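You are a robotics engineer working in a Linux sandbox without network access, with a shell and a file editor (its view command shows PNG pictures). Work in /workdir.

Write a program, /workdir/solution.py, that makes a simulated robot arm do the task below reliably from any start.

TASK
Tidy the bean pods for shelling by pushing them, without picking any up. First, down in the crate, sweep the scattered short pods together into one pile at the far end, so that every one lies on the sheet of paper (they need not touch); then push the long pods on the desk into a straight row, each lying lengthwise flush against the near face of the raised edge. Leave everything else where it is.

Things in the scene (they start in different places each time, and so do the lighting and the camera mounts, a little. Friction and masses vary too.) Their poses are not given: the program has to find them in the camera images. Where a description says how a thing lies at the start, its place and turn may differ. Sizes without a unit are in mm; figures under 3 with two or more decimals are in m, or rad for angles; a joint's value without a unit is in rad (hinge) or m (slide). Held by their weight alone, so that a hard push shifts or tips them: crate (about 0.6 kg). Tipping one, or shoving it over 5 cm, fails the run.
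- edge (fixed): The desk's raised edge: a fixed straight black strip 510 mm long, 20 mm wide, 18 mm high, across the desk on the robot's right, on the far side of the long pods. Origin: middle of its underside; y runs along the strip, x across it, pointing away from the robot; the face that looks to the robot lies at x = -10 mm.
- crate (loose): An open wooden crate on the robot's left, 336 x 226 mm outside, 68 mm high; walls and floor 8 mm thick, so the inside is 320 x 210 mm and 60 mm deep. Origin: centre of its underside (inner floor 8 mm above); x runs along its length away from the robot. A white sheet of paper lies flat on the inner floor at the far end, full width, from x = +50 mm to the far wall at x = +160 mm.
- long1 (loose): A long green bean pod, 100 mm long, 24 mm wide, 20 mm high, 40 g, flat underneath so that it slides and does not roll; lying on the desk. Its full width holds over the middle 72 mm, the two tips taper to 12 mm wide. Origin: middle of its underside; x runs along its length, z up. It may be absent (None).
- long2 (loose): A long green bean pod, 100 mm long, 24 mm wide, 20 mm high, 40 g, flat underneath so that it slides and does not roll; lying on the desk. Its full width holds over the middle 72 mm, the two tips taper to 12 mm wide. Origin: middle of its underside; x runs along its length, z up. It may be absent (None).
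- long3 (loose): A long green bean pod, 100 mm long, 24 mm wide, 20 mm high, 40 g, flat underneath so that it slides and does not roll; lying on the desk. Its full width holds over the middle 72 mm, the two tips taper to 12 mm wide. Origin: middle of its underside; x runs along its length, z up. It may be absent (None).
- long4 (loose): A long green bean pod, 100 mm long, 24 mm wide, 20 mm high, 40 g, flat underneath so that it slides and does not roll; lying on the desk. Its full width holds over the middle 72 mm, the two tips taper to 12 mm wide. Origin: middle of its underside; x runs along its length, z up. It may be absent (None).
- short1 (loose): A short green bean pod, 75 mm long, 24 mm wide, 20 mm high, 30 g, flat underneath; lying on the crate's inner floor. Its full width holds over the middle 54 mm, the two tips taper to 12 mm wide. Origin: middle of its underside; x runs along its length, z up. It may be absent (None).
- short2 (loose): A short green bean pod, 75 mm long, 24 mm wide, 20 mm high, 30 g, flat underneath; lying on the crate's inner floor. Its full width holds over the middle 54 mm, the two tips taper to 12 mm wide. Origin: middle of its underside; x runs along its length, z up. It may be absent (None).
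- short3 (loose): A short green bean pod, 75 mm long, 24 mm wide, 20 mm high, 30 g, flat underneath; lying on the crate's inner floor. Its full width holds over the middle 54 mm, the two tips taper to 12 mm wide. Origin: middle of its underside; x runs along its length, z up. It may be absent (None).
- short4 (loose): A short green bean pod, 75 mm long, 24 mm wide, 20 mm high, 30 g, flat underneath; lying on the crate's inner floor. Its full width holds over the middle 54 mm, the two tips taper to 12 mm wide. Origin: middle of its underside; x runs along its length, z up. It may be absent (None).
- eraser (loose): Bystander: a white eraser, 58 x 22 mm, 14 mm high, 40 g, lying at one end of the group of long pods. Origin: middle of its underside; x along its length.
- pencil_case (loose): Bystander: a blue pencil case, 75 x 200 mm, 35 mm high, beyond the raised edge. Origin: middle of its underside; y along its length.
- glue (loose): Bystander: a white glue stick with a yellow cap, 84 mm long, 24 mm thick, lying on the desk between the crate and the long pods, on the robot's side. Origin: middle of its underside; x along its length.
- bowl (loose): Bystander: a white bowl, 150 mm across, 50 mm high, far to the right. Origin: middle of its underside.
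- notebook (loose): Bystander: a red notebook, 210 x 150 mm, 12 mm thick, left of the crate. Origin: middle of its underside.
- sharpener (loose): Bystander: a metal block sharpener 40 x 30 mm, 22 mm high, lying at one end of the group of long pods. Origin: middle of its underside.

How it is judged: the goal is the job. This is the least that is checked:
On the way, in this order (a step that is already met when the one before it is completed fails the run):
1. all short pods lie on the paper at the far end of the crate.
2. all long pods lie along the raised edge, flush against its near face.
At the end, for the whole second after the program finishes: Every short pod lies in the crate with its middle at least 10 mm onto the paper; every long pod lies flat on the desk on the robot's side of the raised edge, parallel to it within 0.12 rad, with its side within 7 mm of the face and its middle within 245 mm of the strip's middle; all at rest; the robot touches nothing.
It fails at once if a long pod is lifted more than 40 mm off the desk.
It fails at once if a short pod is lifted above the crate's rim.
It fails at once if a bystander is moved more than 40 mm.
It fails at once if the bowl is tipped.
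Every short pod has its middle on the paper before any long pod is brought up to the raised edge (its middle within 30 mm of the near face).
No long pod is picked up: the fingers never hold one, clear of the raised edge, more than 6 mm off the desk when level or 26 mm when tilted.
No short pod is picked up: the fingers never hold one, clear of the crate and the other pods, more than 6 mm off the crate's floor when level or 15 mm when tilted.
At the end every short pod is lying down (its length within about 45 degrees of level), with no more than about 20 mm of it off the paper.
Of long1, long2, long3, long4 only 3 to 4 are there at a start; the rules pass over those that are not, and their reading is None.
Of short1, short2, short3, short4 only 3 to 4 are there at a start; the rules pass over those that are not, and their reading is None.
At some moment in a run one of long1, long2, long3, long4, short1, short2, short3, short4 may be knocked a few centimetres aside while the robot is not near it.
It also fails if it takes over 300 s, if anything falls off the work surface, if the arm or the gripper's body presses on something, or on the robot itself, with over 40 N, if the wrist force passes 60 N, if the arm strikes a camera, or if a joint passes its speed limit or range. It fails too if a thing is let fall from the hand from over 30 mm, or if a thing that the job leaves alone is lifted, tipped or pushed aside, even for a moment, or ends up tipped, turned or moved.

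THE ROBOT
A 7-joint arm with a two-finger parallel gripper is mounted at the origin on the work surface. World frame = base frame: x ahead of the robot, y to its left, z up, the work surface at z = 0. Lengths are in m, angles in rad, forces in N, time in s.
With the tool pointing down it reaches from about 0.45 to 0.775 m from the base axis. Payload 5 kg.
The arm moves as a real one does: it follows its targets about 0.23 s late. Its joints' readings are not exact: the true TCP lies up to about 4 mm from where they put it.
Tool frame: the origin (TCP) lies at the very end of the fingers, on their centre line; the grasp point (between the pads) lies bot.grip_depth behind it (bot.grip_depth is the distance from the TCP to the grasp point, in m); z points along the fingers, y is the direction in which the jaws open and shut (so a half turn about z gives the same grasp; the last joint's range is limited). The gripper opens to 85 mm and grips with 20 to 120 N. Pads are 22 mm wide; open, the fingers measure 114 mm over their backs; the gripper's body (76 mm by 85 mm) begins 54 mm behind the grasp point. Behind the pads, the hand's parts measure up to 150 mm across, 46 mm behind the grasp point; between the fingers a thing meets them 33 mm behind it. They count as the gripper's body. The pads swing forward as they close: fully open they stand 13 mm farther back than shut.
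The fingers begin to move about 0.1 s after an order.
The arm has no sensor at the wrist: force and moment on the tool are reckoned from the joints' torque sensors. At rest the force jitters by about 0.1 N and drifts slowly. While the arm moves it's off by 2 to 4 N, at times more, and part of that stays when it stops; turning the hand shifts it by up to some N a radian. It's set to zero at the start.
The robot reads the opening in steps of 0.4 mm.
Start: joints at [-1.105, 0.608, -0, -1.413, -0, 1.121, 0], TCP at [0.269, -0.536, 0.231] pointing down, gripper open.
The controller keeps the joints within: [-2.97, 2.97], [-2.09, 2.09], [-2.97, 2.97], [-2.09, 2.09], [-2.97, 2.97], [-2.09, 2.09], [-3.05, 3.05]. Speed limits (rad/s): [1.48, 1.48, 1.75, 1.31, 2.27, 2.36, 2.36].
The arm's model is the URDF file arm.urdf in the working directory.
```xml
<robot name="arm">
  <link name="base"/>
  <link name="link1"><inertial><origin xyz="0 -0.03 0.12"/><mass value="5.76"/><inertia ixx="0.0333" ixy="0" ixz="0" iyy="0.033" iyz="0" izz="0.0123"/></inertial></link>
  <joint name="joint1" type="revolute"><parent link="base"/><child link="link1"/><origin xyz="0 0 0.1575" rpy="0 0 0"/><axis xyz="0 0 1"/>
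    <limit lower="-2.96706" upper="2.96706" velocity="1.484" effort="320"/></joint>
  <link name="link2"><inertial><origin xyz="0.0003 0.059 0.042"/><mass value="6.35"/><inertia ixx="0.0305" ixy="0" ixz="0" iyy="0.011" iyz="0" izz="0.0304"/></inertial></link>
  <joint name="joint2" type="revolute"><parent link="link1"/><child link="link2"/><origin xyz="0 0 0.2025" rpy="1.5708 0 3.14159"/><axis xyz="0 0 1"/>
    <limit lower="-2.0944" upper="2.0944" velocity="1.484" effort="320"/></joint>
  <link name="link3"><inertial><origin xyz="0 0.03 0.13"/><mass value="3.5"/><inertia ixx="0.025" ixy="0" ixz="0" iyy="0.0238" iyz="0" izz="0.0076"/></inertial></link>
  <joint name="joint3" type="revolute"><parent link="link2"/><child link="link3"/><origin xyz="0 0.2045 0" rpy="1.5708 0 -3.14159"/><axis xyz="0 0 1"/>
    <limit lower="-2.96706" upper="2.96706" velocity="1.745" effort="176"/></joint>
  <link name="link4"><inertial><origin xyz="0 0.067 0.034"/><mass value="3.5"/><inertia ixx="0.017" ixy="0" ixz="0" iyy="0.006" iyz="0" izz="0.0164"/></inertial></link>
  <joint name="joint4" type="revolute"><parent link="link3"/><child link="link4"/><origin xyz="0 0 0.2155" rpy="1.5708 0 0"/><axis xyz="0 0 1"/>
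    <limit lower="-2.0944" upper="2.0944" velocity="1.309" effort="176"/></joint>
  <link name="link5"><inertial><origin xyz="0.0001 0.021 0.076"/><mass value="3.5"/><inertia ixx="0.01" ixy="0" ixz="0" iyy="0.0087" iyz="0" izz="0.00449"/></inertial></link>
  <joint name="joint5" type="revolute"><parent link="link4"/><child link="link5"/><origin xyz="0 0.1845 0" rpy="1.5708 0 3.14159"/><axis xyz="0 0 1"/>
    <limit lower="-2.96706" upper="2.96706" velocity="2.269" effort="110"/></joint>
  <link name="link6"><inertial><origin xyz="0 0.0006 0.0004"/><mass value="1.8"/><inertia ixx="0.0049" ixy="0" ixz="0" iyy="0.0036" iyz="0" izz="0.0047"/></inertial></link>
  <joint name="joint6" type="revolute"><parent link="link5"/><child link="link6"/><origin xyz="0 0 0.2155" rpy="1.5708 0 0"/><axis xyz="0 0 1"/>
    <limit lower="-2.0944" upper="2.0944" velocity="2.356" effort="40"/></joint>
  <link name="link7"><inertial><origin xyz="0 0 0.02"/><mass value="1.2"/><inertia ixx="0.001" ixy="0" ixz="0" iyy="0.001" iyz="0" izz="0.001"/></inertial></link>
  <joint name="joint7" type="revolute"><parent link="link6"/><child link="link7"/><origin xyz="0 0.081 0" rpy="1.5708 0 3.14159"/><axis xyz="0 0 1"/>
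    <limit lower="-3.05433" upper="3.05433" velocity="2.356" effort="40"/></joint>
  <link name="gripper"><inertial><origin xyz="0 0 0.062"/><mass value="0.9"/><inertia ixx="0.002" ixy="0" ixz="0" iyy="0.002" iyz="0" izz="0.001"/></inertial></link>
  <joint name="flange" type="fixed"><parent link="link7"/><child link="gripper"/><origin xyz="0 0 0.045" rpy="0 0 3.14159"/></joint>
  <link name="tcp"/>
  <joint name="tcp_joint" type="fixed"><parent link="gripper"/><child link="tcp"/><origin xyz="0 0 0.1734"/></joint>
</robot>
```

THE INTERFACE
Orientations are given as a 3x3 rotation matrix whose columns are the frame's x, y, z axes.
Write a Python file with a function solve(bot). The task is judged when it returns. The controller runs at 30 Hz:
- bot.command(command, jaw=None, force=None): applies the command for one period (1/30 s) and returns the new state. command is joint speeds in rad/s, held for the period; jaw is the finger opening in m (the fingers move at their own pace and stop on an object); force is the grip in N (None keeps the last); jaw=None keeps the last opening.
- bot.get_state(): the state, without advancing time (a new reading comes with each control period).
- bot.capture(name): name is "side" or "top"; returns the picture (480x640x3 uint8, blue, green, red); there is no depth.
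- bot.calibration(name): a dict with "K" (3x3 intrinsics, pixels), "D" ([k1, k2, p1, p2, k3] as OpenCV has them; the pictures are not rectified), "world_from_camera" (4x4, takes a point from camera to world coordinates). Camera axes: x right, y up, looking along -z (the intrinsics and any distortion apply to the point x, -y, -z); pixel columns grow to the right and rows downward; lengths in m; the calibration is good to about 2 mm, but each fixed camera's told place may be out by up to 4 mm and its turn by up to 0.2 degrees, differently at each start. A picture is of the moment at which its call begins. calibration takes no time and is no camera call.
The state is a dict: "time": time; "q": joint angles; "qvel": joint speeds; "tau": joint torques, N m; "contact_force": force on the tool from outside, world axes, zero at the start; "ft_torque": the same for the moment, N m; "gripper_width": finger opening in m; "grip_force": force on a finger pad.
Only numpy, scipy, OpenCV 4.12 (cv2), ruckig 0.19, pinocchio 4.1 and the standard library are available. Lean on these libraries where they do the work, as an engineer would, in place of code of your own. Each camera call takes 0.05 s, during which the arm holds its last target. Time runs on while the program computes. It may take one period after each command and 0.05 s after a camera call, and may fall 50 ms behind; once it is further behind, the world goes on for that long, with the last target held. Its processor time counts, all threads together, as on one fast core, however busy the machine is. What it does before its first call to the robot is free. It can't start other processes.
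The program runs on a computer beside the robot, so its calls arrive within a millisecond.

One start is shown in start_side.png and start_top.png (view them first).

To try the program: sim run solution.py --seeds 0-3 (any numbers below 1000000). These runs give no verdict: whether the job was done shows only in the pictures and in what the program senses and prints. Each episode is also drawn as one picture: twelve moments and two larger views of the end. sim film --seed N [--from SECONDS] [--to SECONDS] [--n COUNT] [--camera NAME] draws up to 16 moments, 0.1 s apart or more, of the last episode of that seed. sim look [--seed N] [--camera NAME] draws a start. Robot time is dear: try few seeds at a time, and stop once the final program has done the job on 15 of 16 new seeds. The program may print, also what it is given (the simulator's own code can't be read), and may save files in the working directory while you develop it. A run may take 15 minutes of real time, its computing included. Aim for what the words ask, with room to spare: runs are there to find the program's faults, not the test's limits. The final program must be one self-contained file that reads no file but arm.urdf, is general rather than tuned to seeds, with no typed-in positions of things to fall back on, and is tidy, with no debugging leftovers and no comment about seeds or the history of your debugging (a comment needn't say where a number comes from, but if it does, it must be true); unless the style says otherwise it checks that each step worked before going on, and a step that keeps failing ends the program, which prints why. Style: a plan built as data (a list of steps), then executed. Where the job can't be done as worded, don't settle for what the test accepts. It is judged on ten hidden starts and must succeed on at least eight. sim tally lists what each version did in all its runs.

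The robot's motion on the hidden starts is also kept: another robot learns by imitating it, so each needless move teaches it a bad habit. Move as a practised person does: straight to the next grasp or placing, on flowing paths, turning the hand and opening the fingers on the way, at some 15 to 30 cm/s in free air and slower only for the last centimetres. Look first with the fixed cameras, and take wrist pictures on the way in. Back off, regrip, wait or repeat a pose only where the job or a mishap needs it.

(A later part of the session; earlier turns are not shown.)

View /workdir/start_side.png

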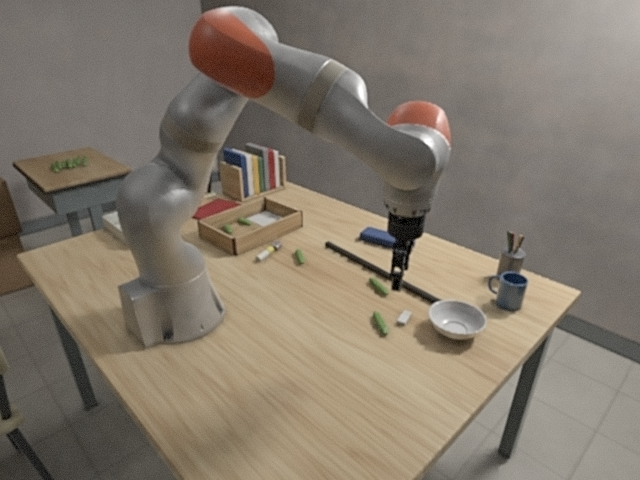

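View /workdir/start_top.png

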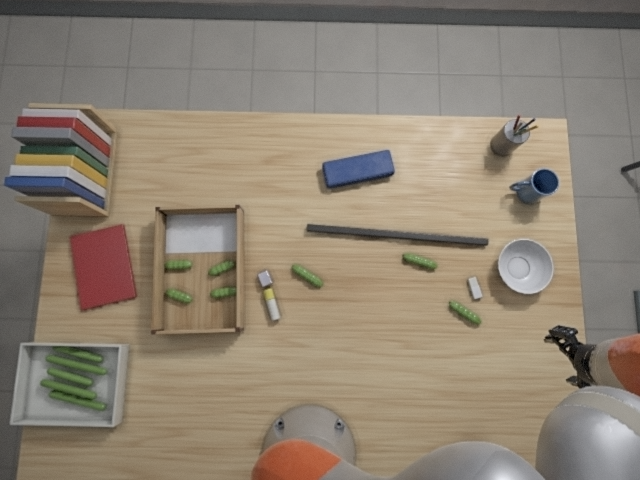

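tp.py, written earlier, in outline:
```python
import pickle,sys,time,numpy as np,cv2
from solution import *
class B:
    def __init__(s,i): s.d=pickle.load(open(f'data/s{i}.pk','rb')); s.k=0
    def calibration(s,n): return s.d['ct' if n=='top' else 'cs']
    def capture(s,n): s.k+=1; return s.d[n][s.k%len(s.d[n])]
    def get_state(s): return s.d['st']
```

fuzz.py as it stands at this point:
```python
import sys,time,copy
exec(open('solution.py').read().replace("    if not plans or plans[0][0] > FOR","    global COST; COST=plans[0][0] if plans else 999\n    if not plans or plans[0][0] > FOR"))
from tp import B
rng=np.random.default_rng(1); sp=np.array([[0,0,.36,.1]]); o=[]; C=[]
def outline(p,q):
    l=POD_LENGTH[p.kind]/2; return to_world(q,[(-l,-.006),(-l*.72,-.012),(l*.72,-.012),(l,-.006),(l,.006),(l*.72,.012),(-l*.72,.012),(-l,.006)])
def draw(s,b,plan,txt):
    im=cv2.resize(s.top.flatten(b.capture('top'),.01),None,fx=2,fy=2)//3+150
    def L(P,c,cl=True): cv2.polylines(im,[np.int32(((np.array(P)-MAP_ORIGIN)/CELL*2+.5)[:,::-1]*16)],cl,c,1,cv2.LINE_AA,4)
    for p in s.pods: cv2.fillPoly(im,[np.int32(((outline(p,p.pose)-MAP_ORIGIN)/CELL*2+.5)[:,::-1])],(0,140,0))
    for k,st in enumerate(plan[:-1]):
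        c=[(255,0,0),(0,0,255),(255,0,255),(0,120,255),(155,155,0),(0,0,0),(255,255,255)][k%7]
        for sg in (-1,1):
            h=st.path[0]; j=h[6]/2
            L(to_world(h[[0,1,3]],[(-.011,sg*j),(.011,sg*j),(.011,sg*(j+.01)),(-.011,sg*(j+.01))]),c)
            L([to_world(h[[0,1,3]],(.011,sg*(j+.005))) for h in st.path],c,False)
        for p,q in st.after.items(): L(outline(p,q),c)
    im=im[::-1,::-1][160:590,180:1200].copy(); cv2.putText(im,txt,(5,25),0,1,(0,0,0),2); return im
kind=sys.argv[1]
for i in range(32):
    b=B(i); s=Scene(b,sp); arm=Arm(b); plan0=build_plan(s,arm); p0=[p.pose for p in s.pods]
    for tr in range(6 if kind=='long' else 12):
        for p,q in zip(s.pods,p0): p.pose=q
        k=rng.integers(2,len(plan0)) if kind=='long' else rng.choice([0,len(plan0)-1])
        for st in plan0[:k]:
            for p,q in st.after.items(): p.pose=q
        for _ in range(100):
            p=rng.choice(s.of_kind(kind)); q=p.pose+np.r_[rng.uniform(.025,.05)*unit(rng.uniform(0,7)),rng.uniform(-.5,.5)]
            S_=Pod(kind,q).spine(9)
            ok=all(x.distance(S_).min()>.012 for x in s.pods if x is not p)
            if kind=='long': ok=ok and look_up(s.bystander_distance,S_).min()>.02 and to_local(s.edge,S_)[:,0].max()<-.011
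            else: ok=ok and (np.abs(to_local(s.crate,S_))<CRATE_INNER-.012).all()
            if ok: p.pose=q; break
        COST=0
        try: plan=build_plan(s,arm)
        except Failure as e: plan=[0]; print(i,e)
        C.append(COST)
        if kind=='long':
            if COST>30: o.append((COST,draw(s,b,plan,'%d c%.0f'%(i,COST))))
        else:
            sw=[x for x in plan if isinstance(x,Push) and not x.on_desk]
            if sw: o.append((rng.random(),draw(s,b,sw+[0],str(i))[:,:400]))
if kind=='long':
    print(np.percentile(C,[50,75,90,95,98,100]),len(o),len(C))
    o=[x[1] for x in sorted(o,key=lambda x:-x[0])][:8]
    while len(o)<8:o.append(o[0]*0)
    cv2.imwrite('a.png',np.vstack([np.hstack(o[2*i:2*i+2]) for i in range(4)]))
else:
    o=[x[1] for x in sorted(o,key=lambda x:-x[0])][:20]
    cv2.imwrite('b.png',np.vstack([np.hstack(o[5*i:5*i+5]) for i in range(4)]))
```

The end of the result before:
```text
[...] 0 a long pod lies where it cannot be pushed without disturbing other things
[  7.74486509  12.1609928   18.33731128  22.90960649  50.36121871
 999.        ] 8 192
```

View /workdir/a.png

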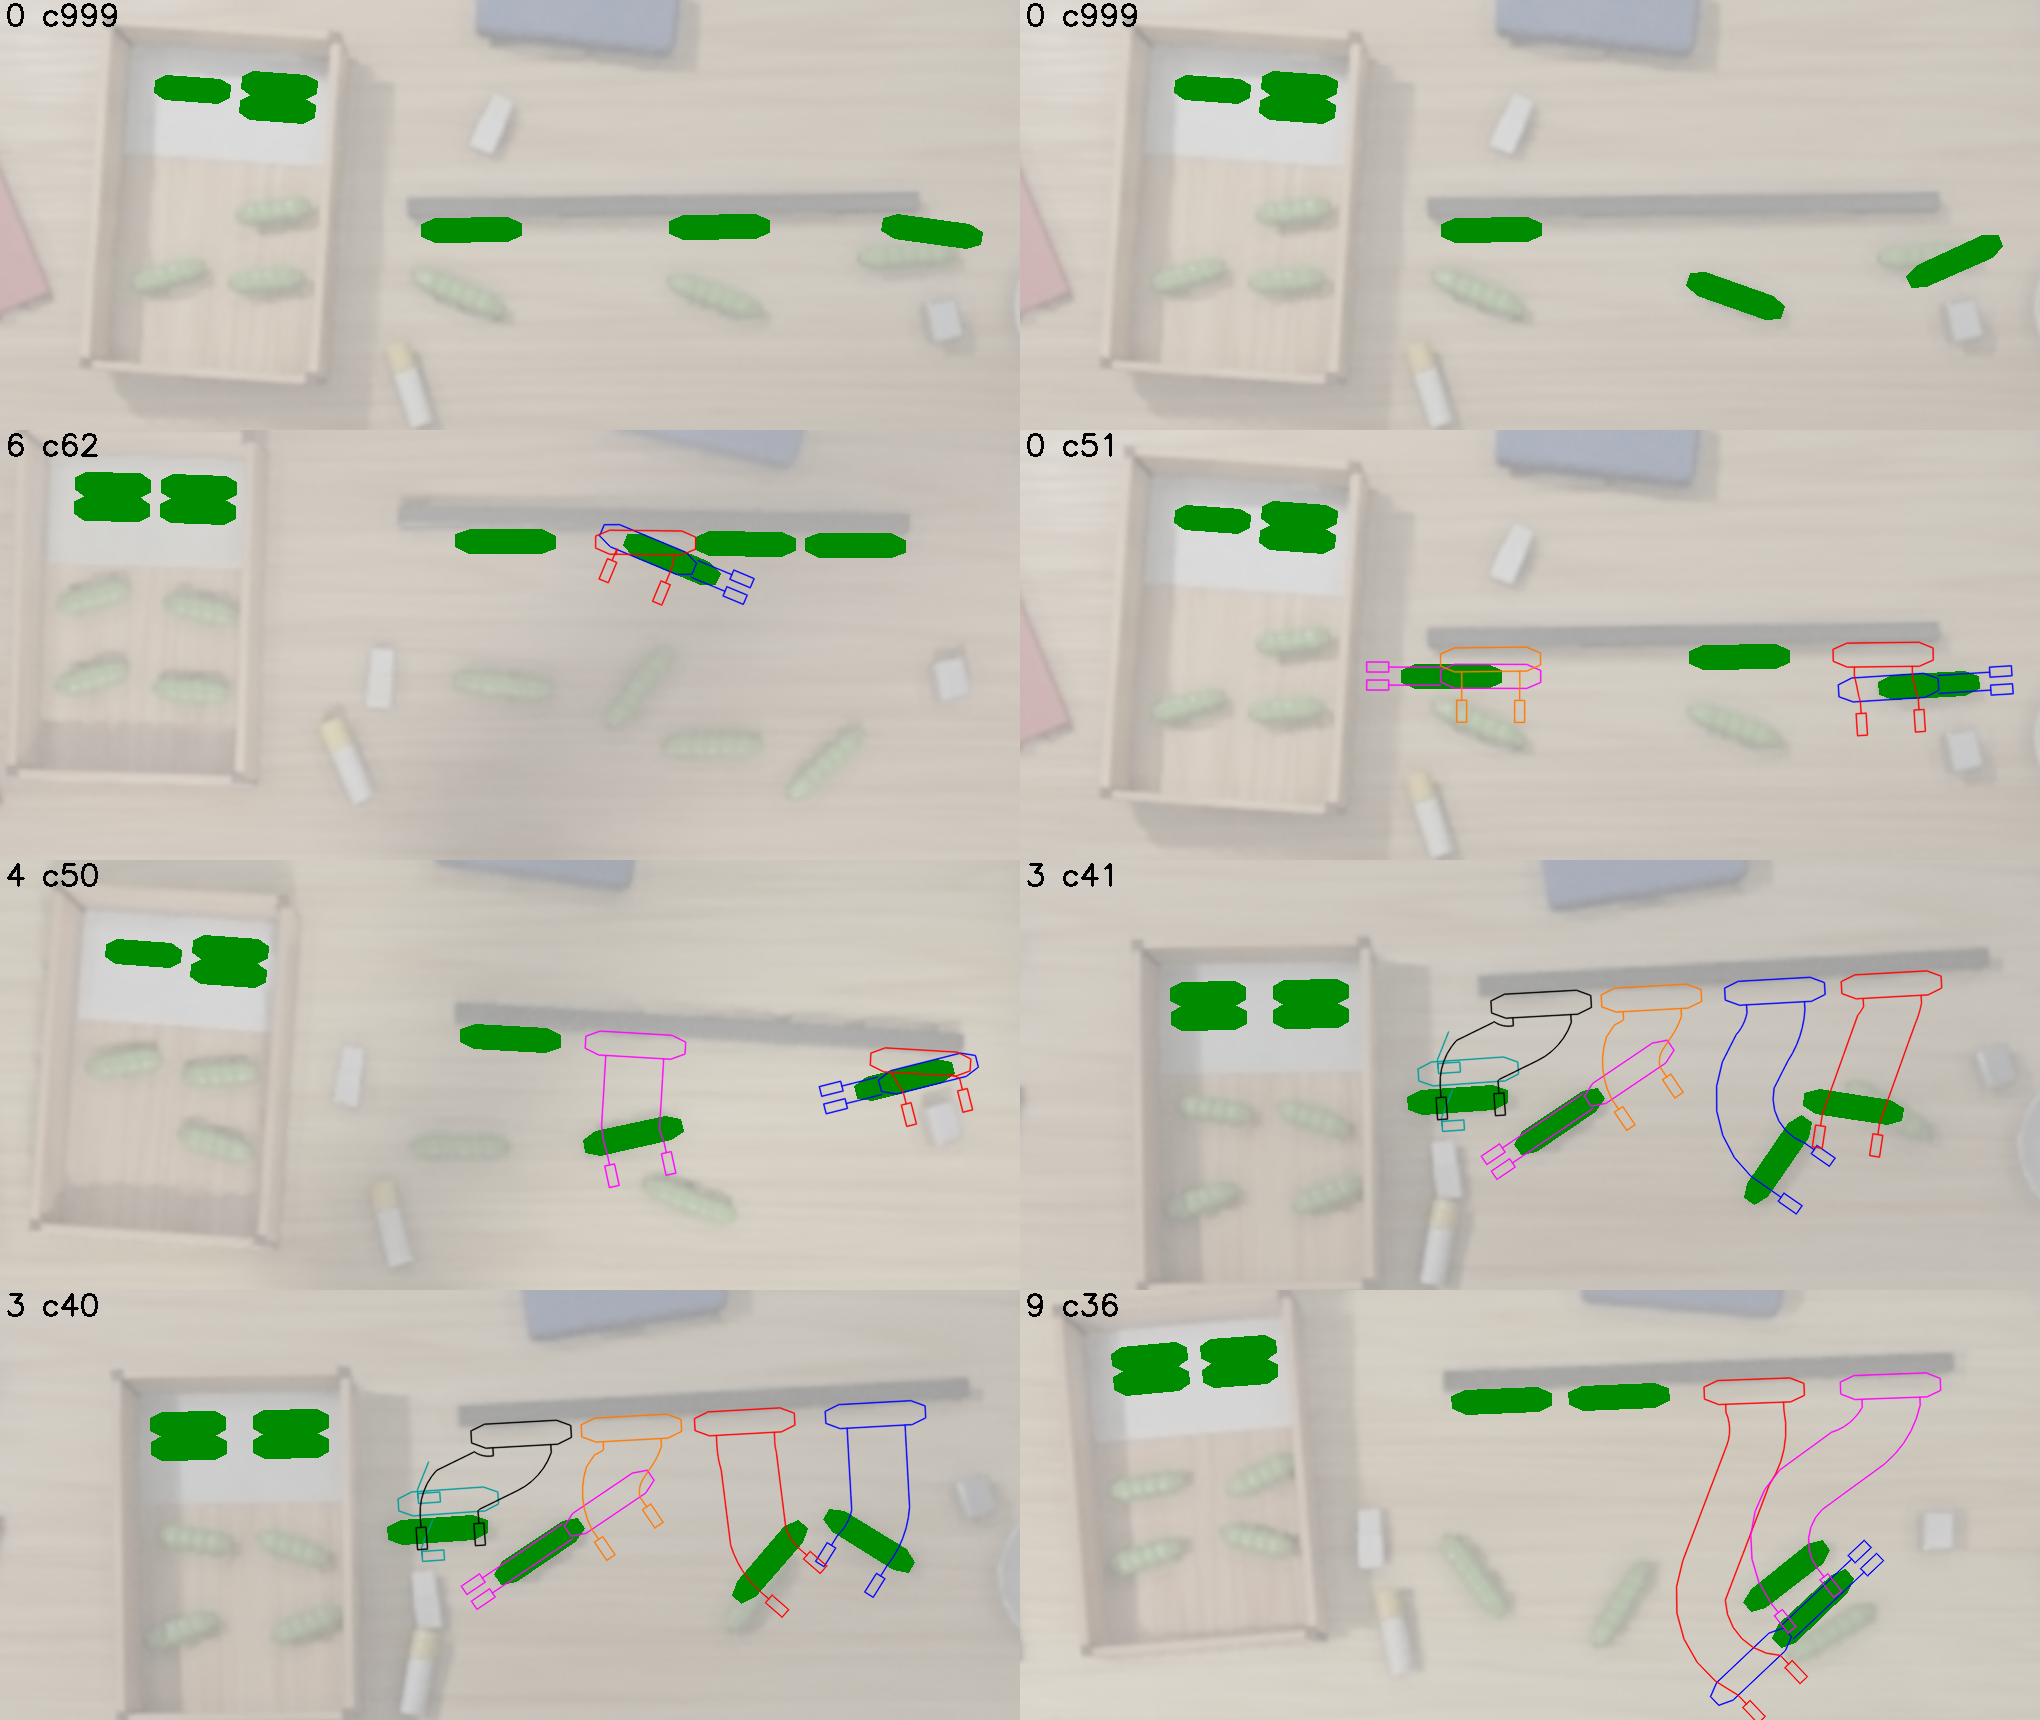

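```bash
cd /workdir; cat > t6.py <<'E'
exec(open('fuzz.py').read().split("kind=sys.argv")[0])
n=0;bad=[]
for i in range(32):
    b=B(i); s=Scene(b,sp); arm=Arm(b); plan=build_plan(s,arm)
    for st in plan[:-1]:
        for p,q in st.after.items(): p.pose=q
    for p in s.of_kind('long'):
        q=p.pose.copy(); v=to_local(s.edge,q[:2])[1]
        if abs(v)<180: continue
        for d,u in ((.03,0),(.045,0),(.035,-.012)):
            p.pose=q+[*rotate(np.array([u,np.sign(v)*d]),s.edge[2]),0]
            if s.in_place(p) or look_up(s.bystander_distance,p.spine()).min()<.014: continue
            n+=1
            try: pl=build_plan(s,arm)
            except Failure: pl=[0]
            C.append(COST)
            if COST>25: o.append((COST,draw(s,b,pl,'%d %.0f v%.0f'%(i,COST,(abs(v)+d)*1e3))))
        p.pose=q
print(n,np.sort(C).round())
o=[x[1] for x in sorted(o,key=lambda x:-x[0])]; o=o[::max(1,len(o)//8)][:8]
while len(o)<8:o.append(o[0]*0)
cv2.imwrite('a.png',np.vstack([np.hstack(o[2*i:2*i+2]) for i in range(4)]))
E
python t6.py
```

View /workdir/a.png

```text
0 []
Traceback (most recent call last):
  File "/workdir/t6.py", line 21, in <module>
    while len(o)<8:o.append(o[0]*0)
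                            ~^^^
IndexError: list index out of range
```

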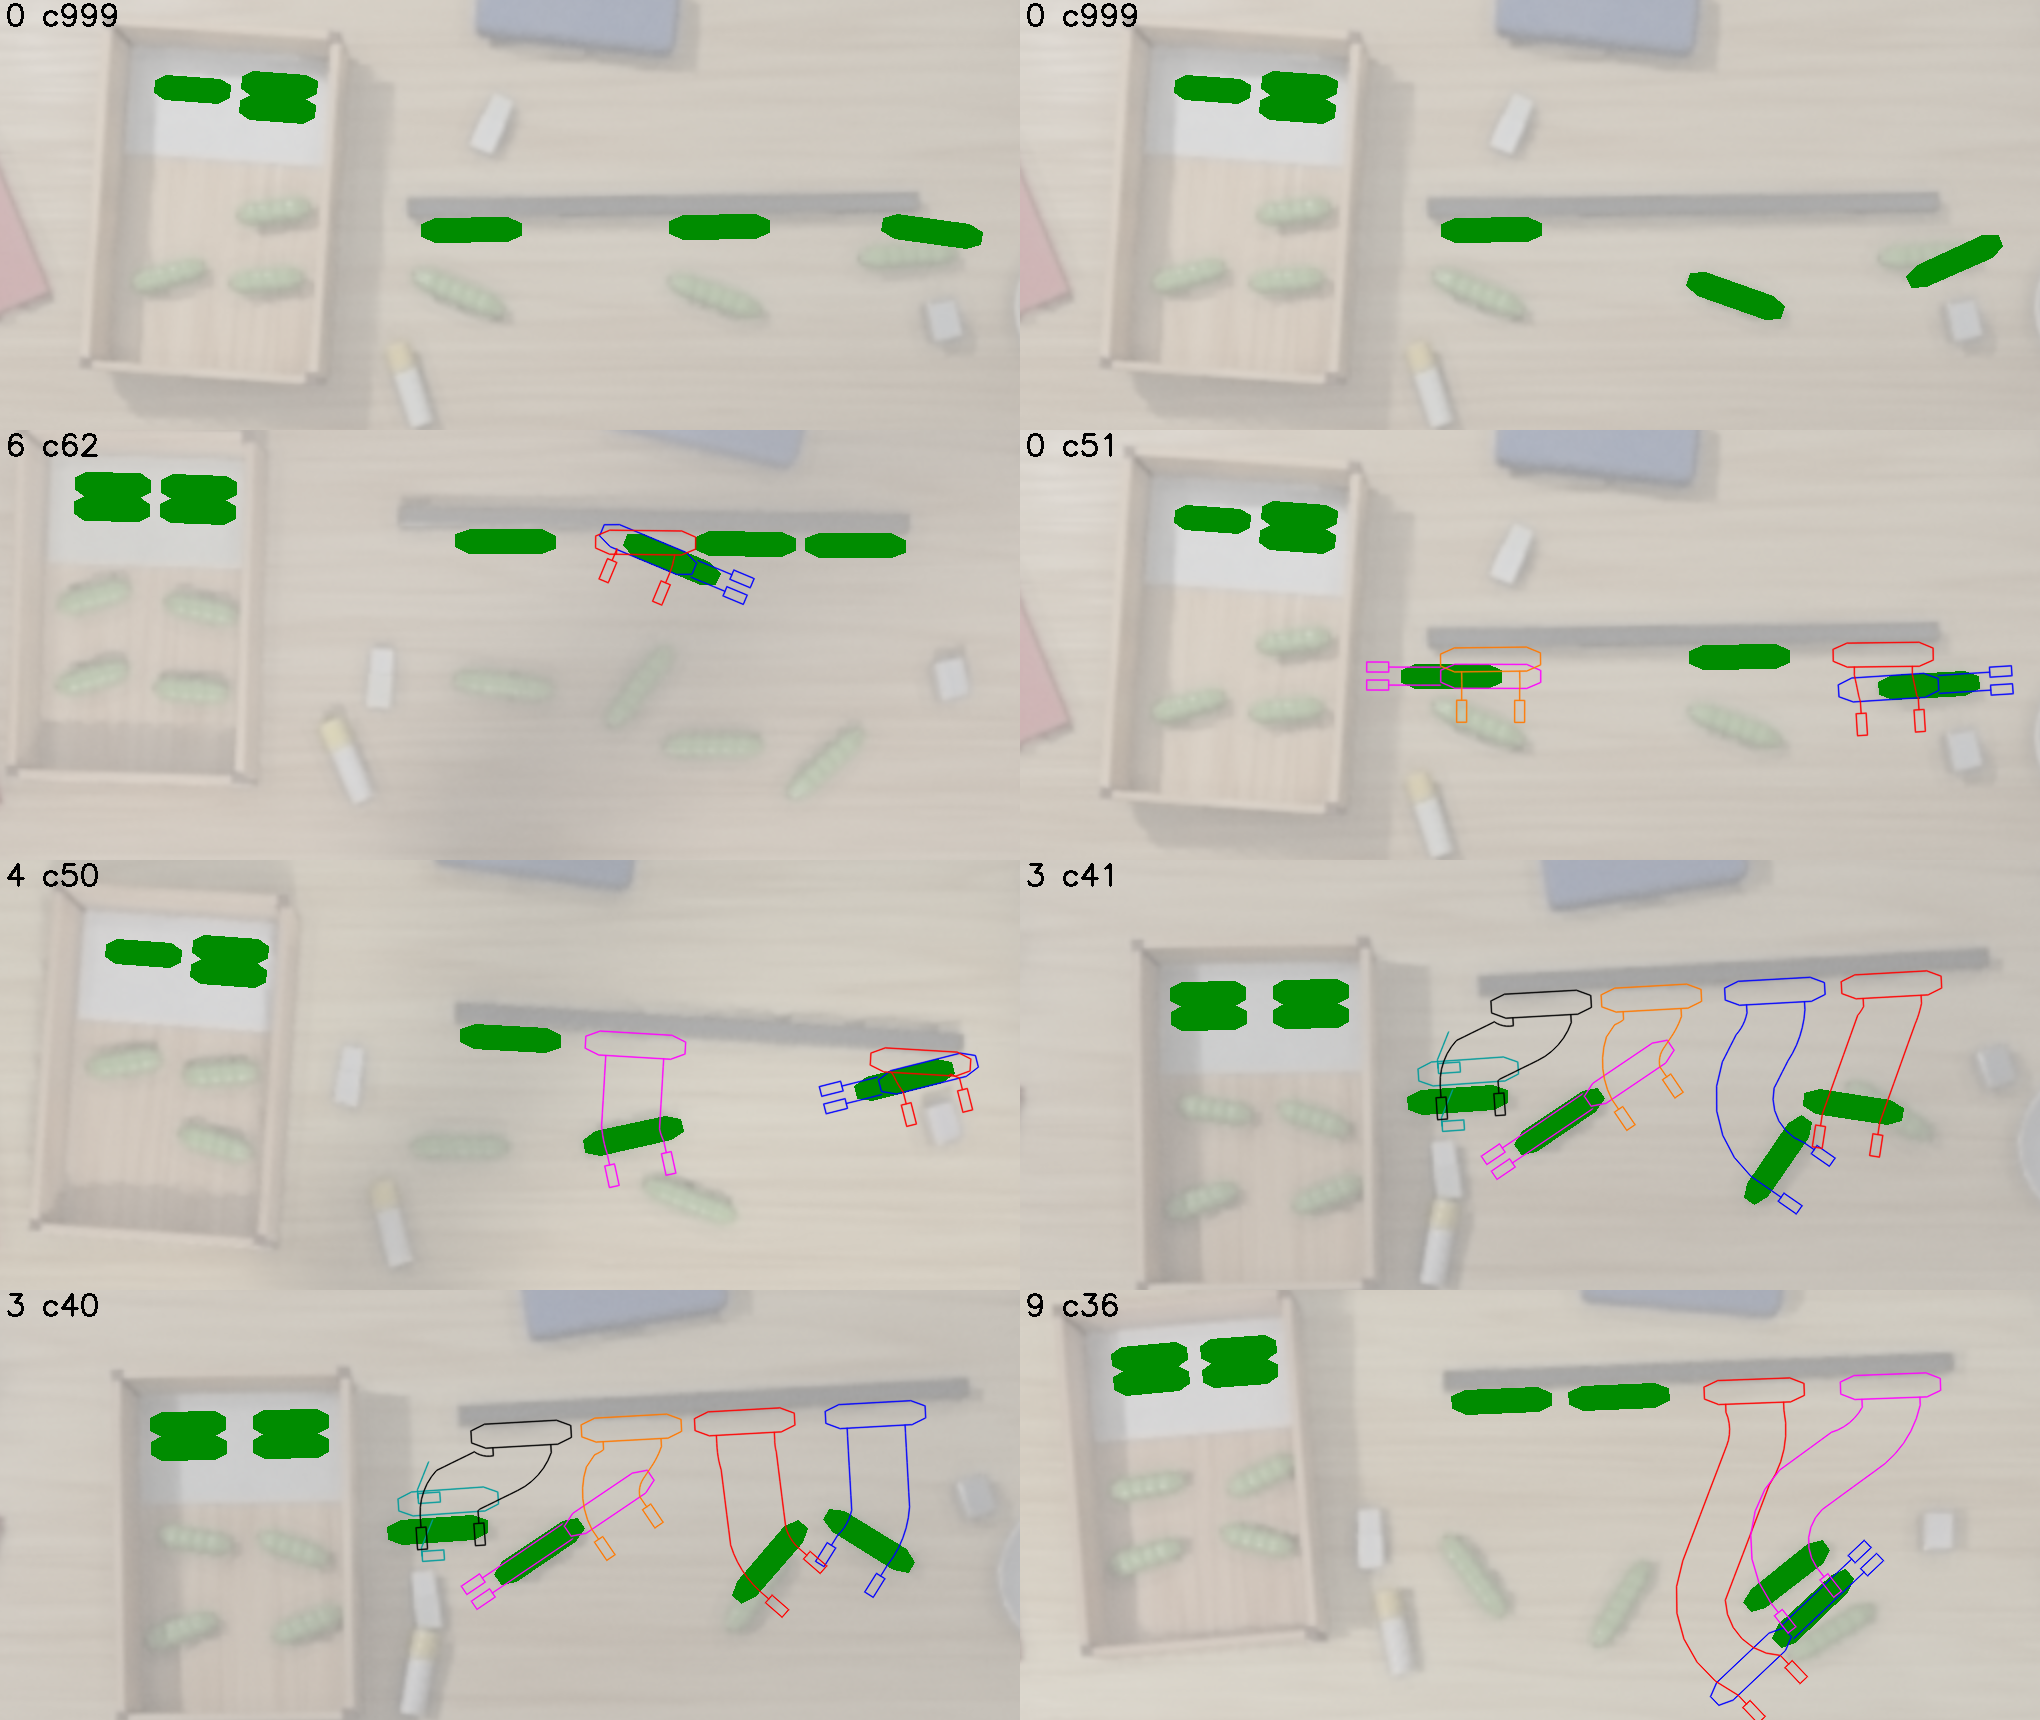

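```bash
cd /workdir; sed -i 's/abs(v)<180/abs(v)<.18/' t6.py; python t6.py
```

View /workdir/a.png

```text
77 [  7.   7.   7.   8.   8.   8.   8.   8.   8.   8.   9.   9.   9.   9.
   9.   9.   9.   9.   9.   9.  10.  10.  10.  10.  10.  10.  11.  16.
  17.  18.  18.  18.  20.  20.  22.  25.  26.  27.  27.  27.  28.  28.
  29.  30.  32.  47.  69. 239. 999. 999. 999. 999. 999. 999. 999. 999.
 999. 999. 999. 999. 999. 999. 999. 999. 999. 999. 999. 999. 999. 999.
 999. 999. 999. 999. 999. 999. 999.]
```

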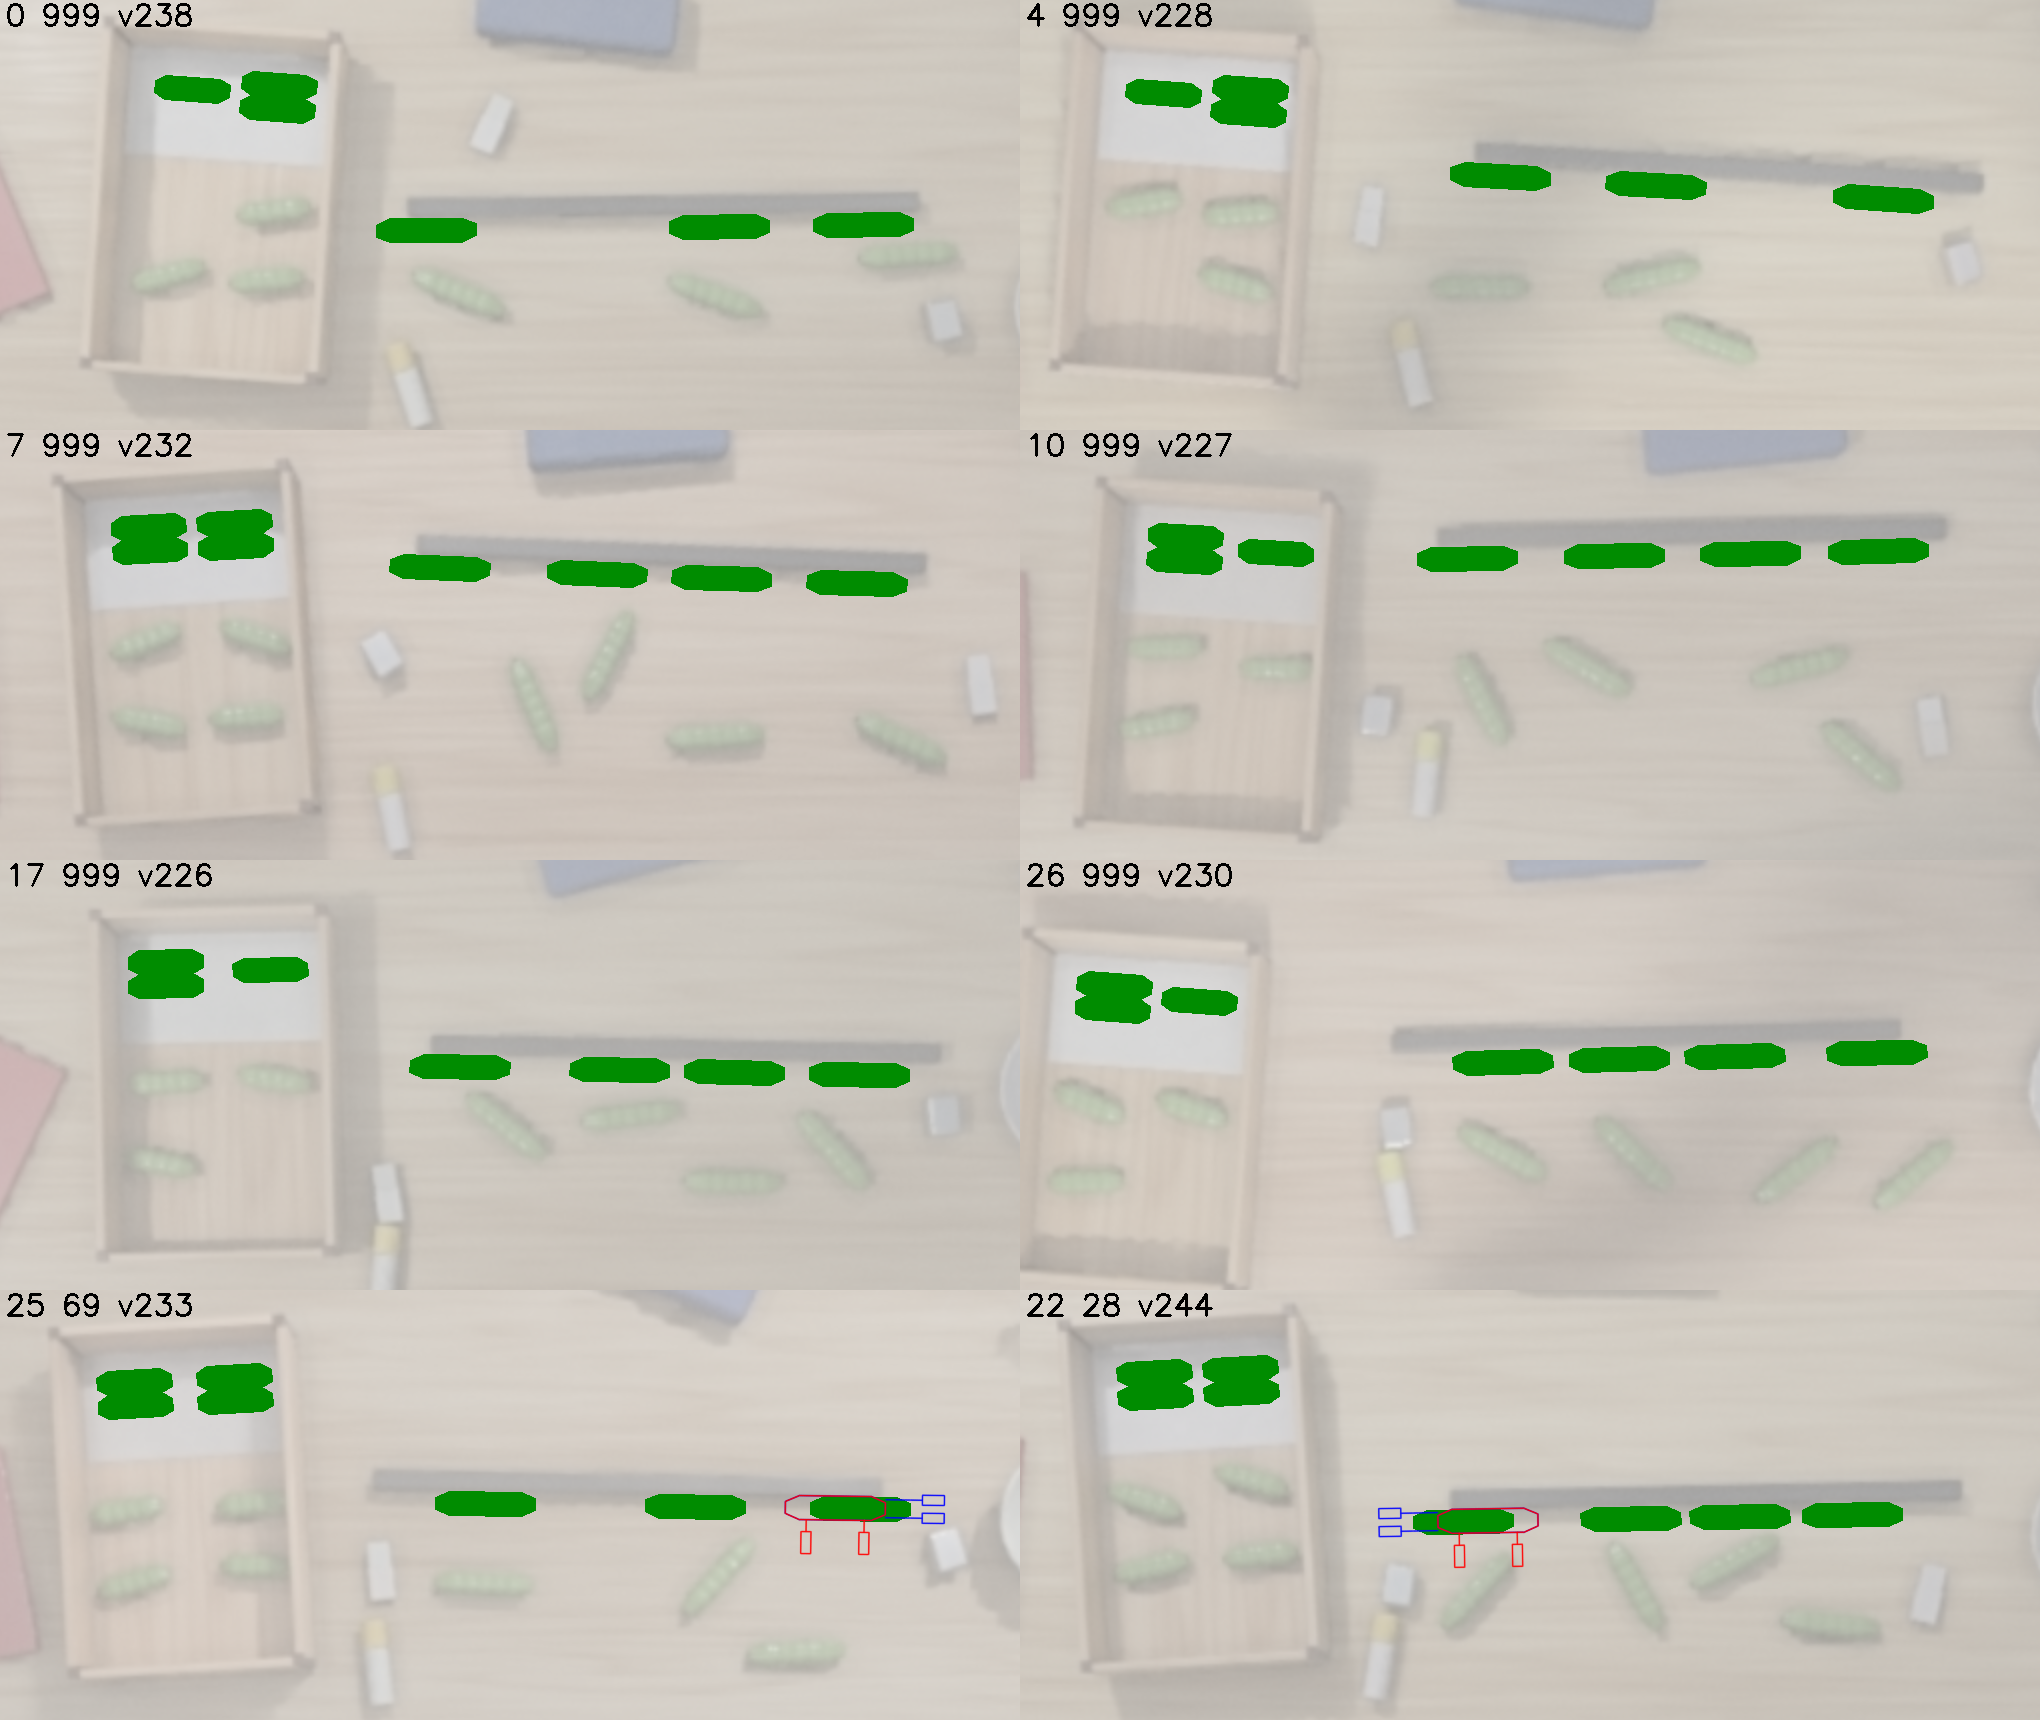

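```bash
cd /workdir; cat > t7.py <<'E'
import pickle,glob,numpy as np,cv2,solution as S
from tp import B
sp=np.array([[0,0,.36,.1]]); o=[]
for i in range(32):
    b=B(i); s=S.Scene(b,sp); w=s.top.flatten(s.top.colours(2)[1],.01); r=w/np.median(w)
    cl=cv2.GaussianBlur(r,(0,0),3); P=S.cell_points(np.ones(S.MAP_SHAPE,bool)).reshape(*S.MAP_SHAPE,2)
    m=(P[...,1]>-.55)&(P[...,1]<.5)&(P[...,0]>.3)
    cl=cv2.morphologyEx(cl,cv2.MORPH_CLOSE,np.ones((65,65),'u1'))
    n,lab,st,_=cv2.connectedComponentsWithStats((s.bystander_distance<=0).astype('u1'))
    print(i,'%.2f'%cl[m].min(),[('%.2f'%r[lab==k].min(),int(st[k,4]*4)) for k in range(1,n) if st[k,4]<800 and st[k,1]>50 and 100<st[k,0]<550])
E
python t7.py
```

```text
0 0.75 [('0.07', 1300), ('1.56', 712), ('-0.15', 1348)]
1 0.90 [('0.05', 1384), ('1.54', 692), ('0.02', 1580), ('-0.12', 1216)]
2 0.95 [('0.02', 1360), ('1.56', 780), ('-0.06', 1336), ('-0.01', 1684)]
3 0.94 [('-0.04', 1420), ('1.51', 1140), ('-0.05', 1476), ('-0.20', 1372)]
4 0.94 [('0.07', 1284), ('1.55', 840), ('-0.06', 1244), ('-0.01', 1692)]
5 0.74 [('-0.05', 1504), ('1.55', 716), ('-0.07', 1572), ('-0.25', 1352)]
6 0.96 [('0.03', 1324), ('1.55', 840), ('0.03', 1588), ('-0.09', 1304)]
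7 0.86 [('-0.02', 1364), ('1.55', 708), ('-0.06', 1684), ('-0.18', 1464)]
8 0.97 [('0.12', 1220), ('1.55', 772), ('-0.16', 1460), ('0.05', 1512)]
9 0.81 [('0.09', 1368), ('1.55', 832), ('-0.01', 1524), ('0.00', 1136)]
10 0.92 [('0.04', 1416), ('-0.02', 1596), ('1.55', 708), ('-0.12', 1320)]
11 0.90 [('0.07', 1536), ('0.08', 1316), ('1.54', 936), ('-0.04', 1204)]
12 0.83 [('0.01', 1440), ('1.55', 732), ('-0.03', 1988), ('1.54', 268), ('-0.11', 1224)]
13 0.90 [('-0.03', 1448), ('1.55', 792), ('-0.04', 1588), ('-0.20', 1428)]
14 0.60 [('-0.07', 1432), ('1.55', 1108), ('-0.32', 1336), ('-0.07', 1536)]
15 0.90 [('0.10', 1260), ('-0.02', 1304), ('1.54', 744), ('0.03', 1444)]
16 0.95 [('-0.03', 1456), ('1.55', 716), ('-0.04', 1472), ('-0.12', 1380)]
17 0.89 [('1.55', 1032), ('-0.00', 1460), ('-0.24', 1400)]
18 0.97 [('0.02', 1320), ('-0.01', 1536), ('1.55', 692), ('-0.17', 1276)]
19 0.94 [('0.03', 1252), ('1.55', 776), ('-0.04', 1608), ('0.04', 1532)]
20 0.90 [('0.00', 1316), ('1.54', 924), ('-0.07', 1224), ('0.10', 1512)]
21 0.89 [('0.02', 1356), ('1.55', 712), ('-0.07', 1184), ('-0.01', 1400)]
22 0.70 [('-0.01', 1304), ('1.55', 1000), ('-0.06', 1636), ('-0.28', 1464)]
23 0.63 [('0.08', 1220), ('-0.17', 1312), ('1.55', 860), ('0.04', 1532)]
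24 0.74 [('0.00', 1560), ('-0.16', 1320)]
25 0.93 [('0.06', 1384), ('1.53', 812), ('0.05', 1384), ('-0.15', 1432)]
26 0.95 [('0.01', 1352), ('1.56', 436), ('-0.09', 1288)]
27 0.78 [('0.11', 1372), ('-0.16', 1428), ('-0.02', 1640), ('1.55', 564)]
28 0.79 [('0.02', 1264), ('1.55', 752), ('-0.16', 1424), ('0.03', 1524)]
29 0.67 [('1.56', 820), ('-0.10', 1288), ('-0.04', 1524)]
30 0.90 [('0.08', 1248), ('1.55', 808), ('-0.02', 1664), ('-0.07', 1224)]
31 0.95 [('1.54', 1092), ('-0.08', 1284), ('-0.05', 1636)]
```

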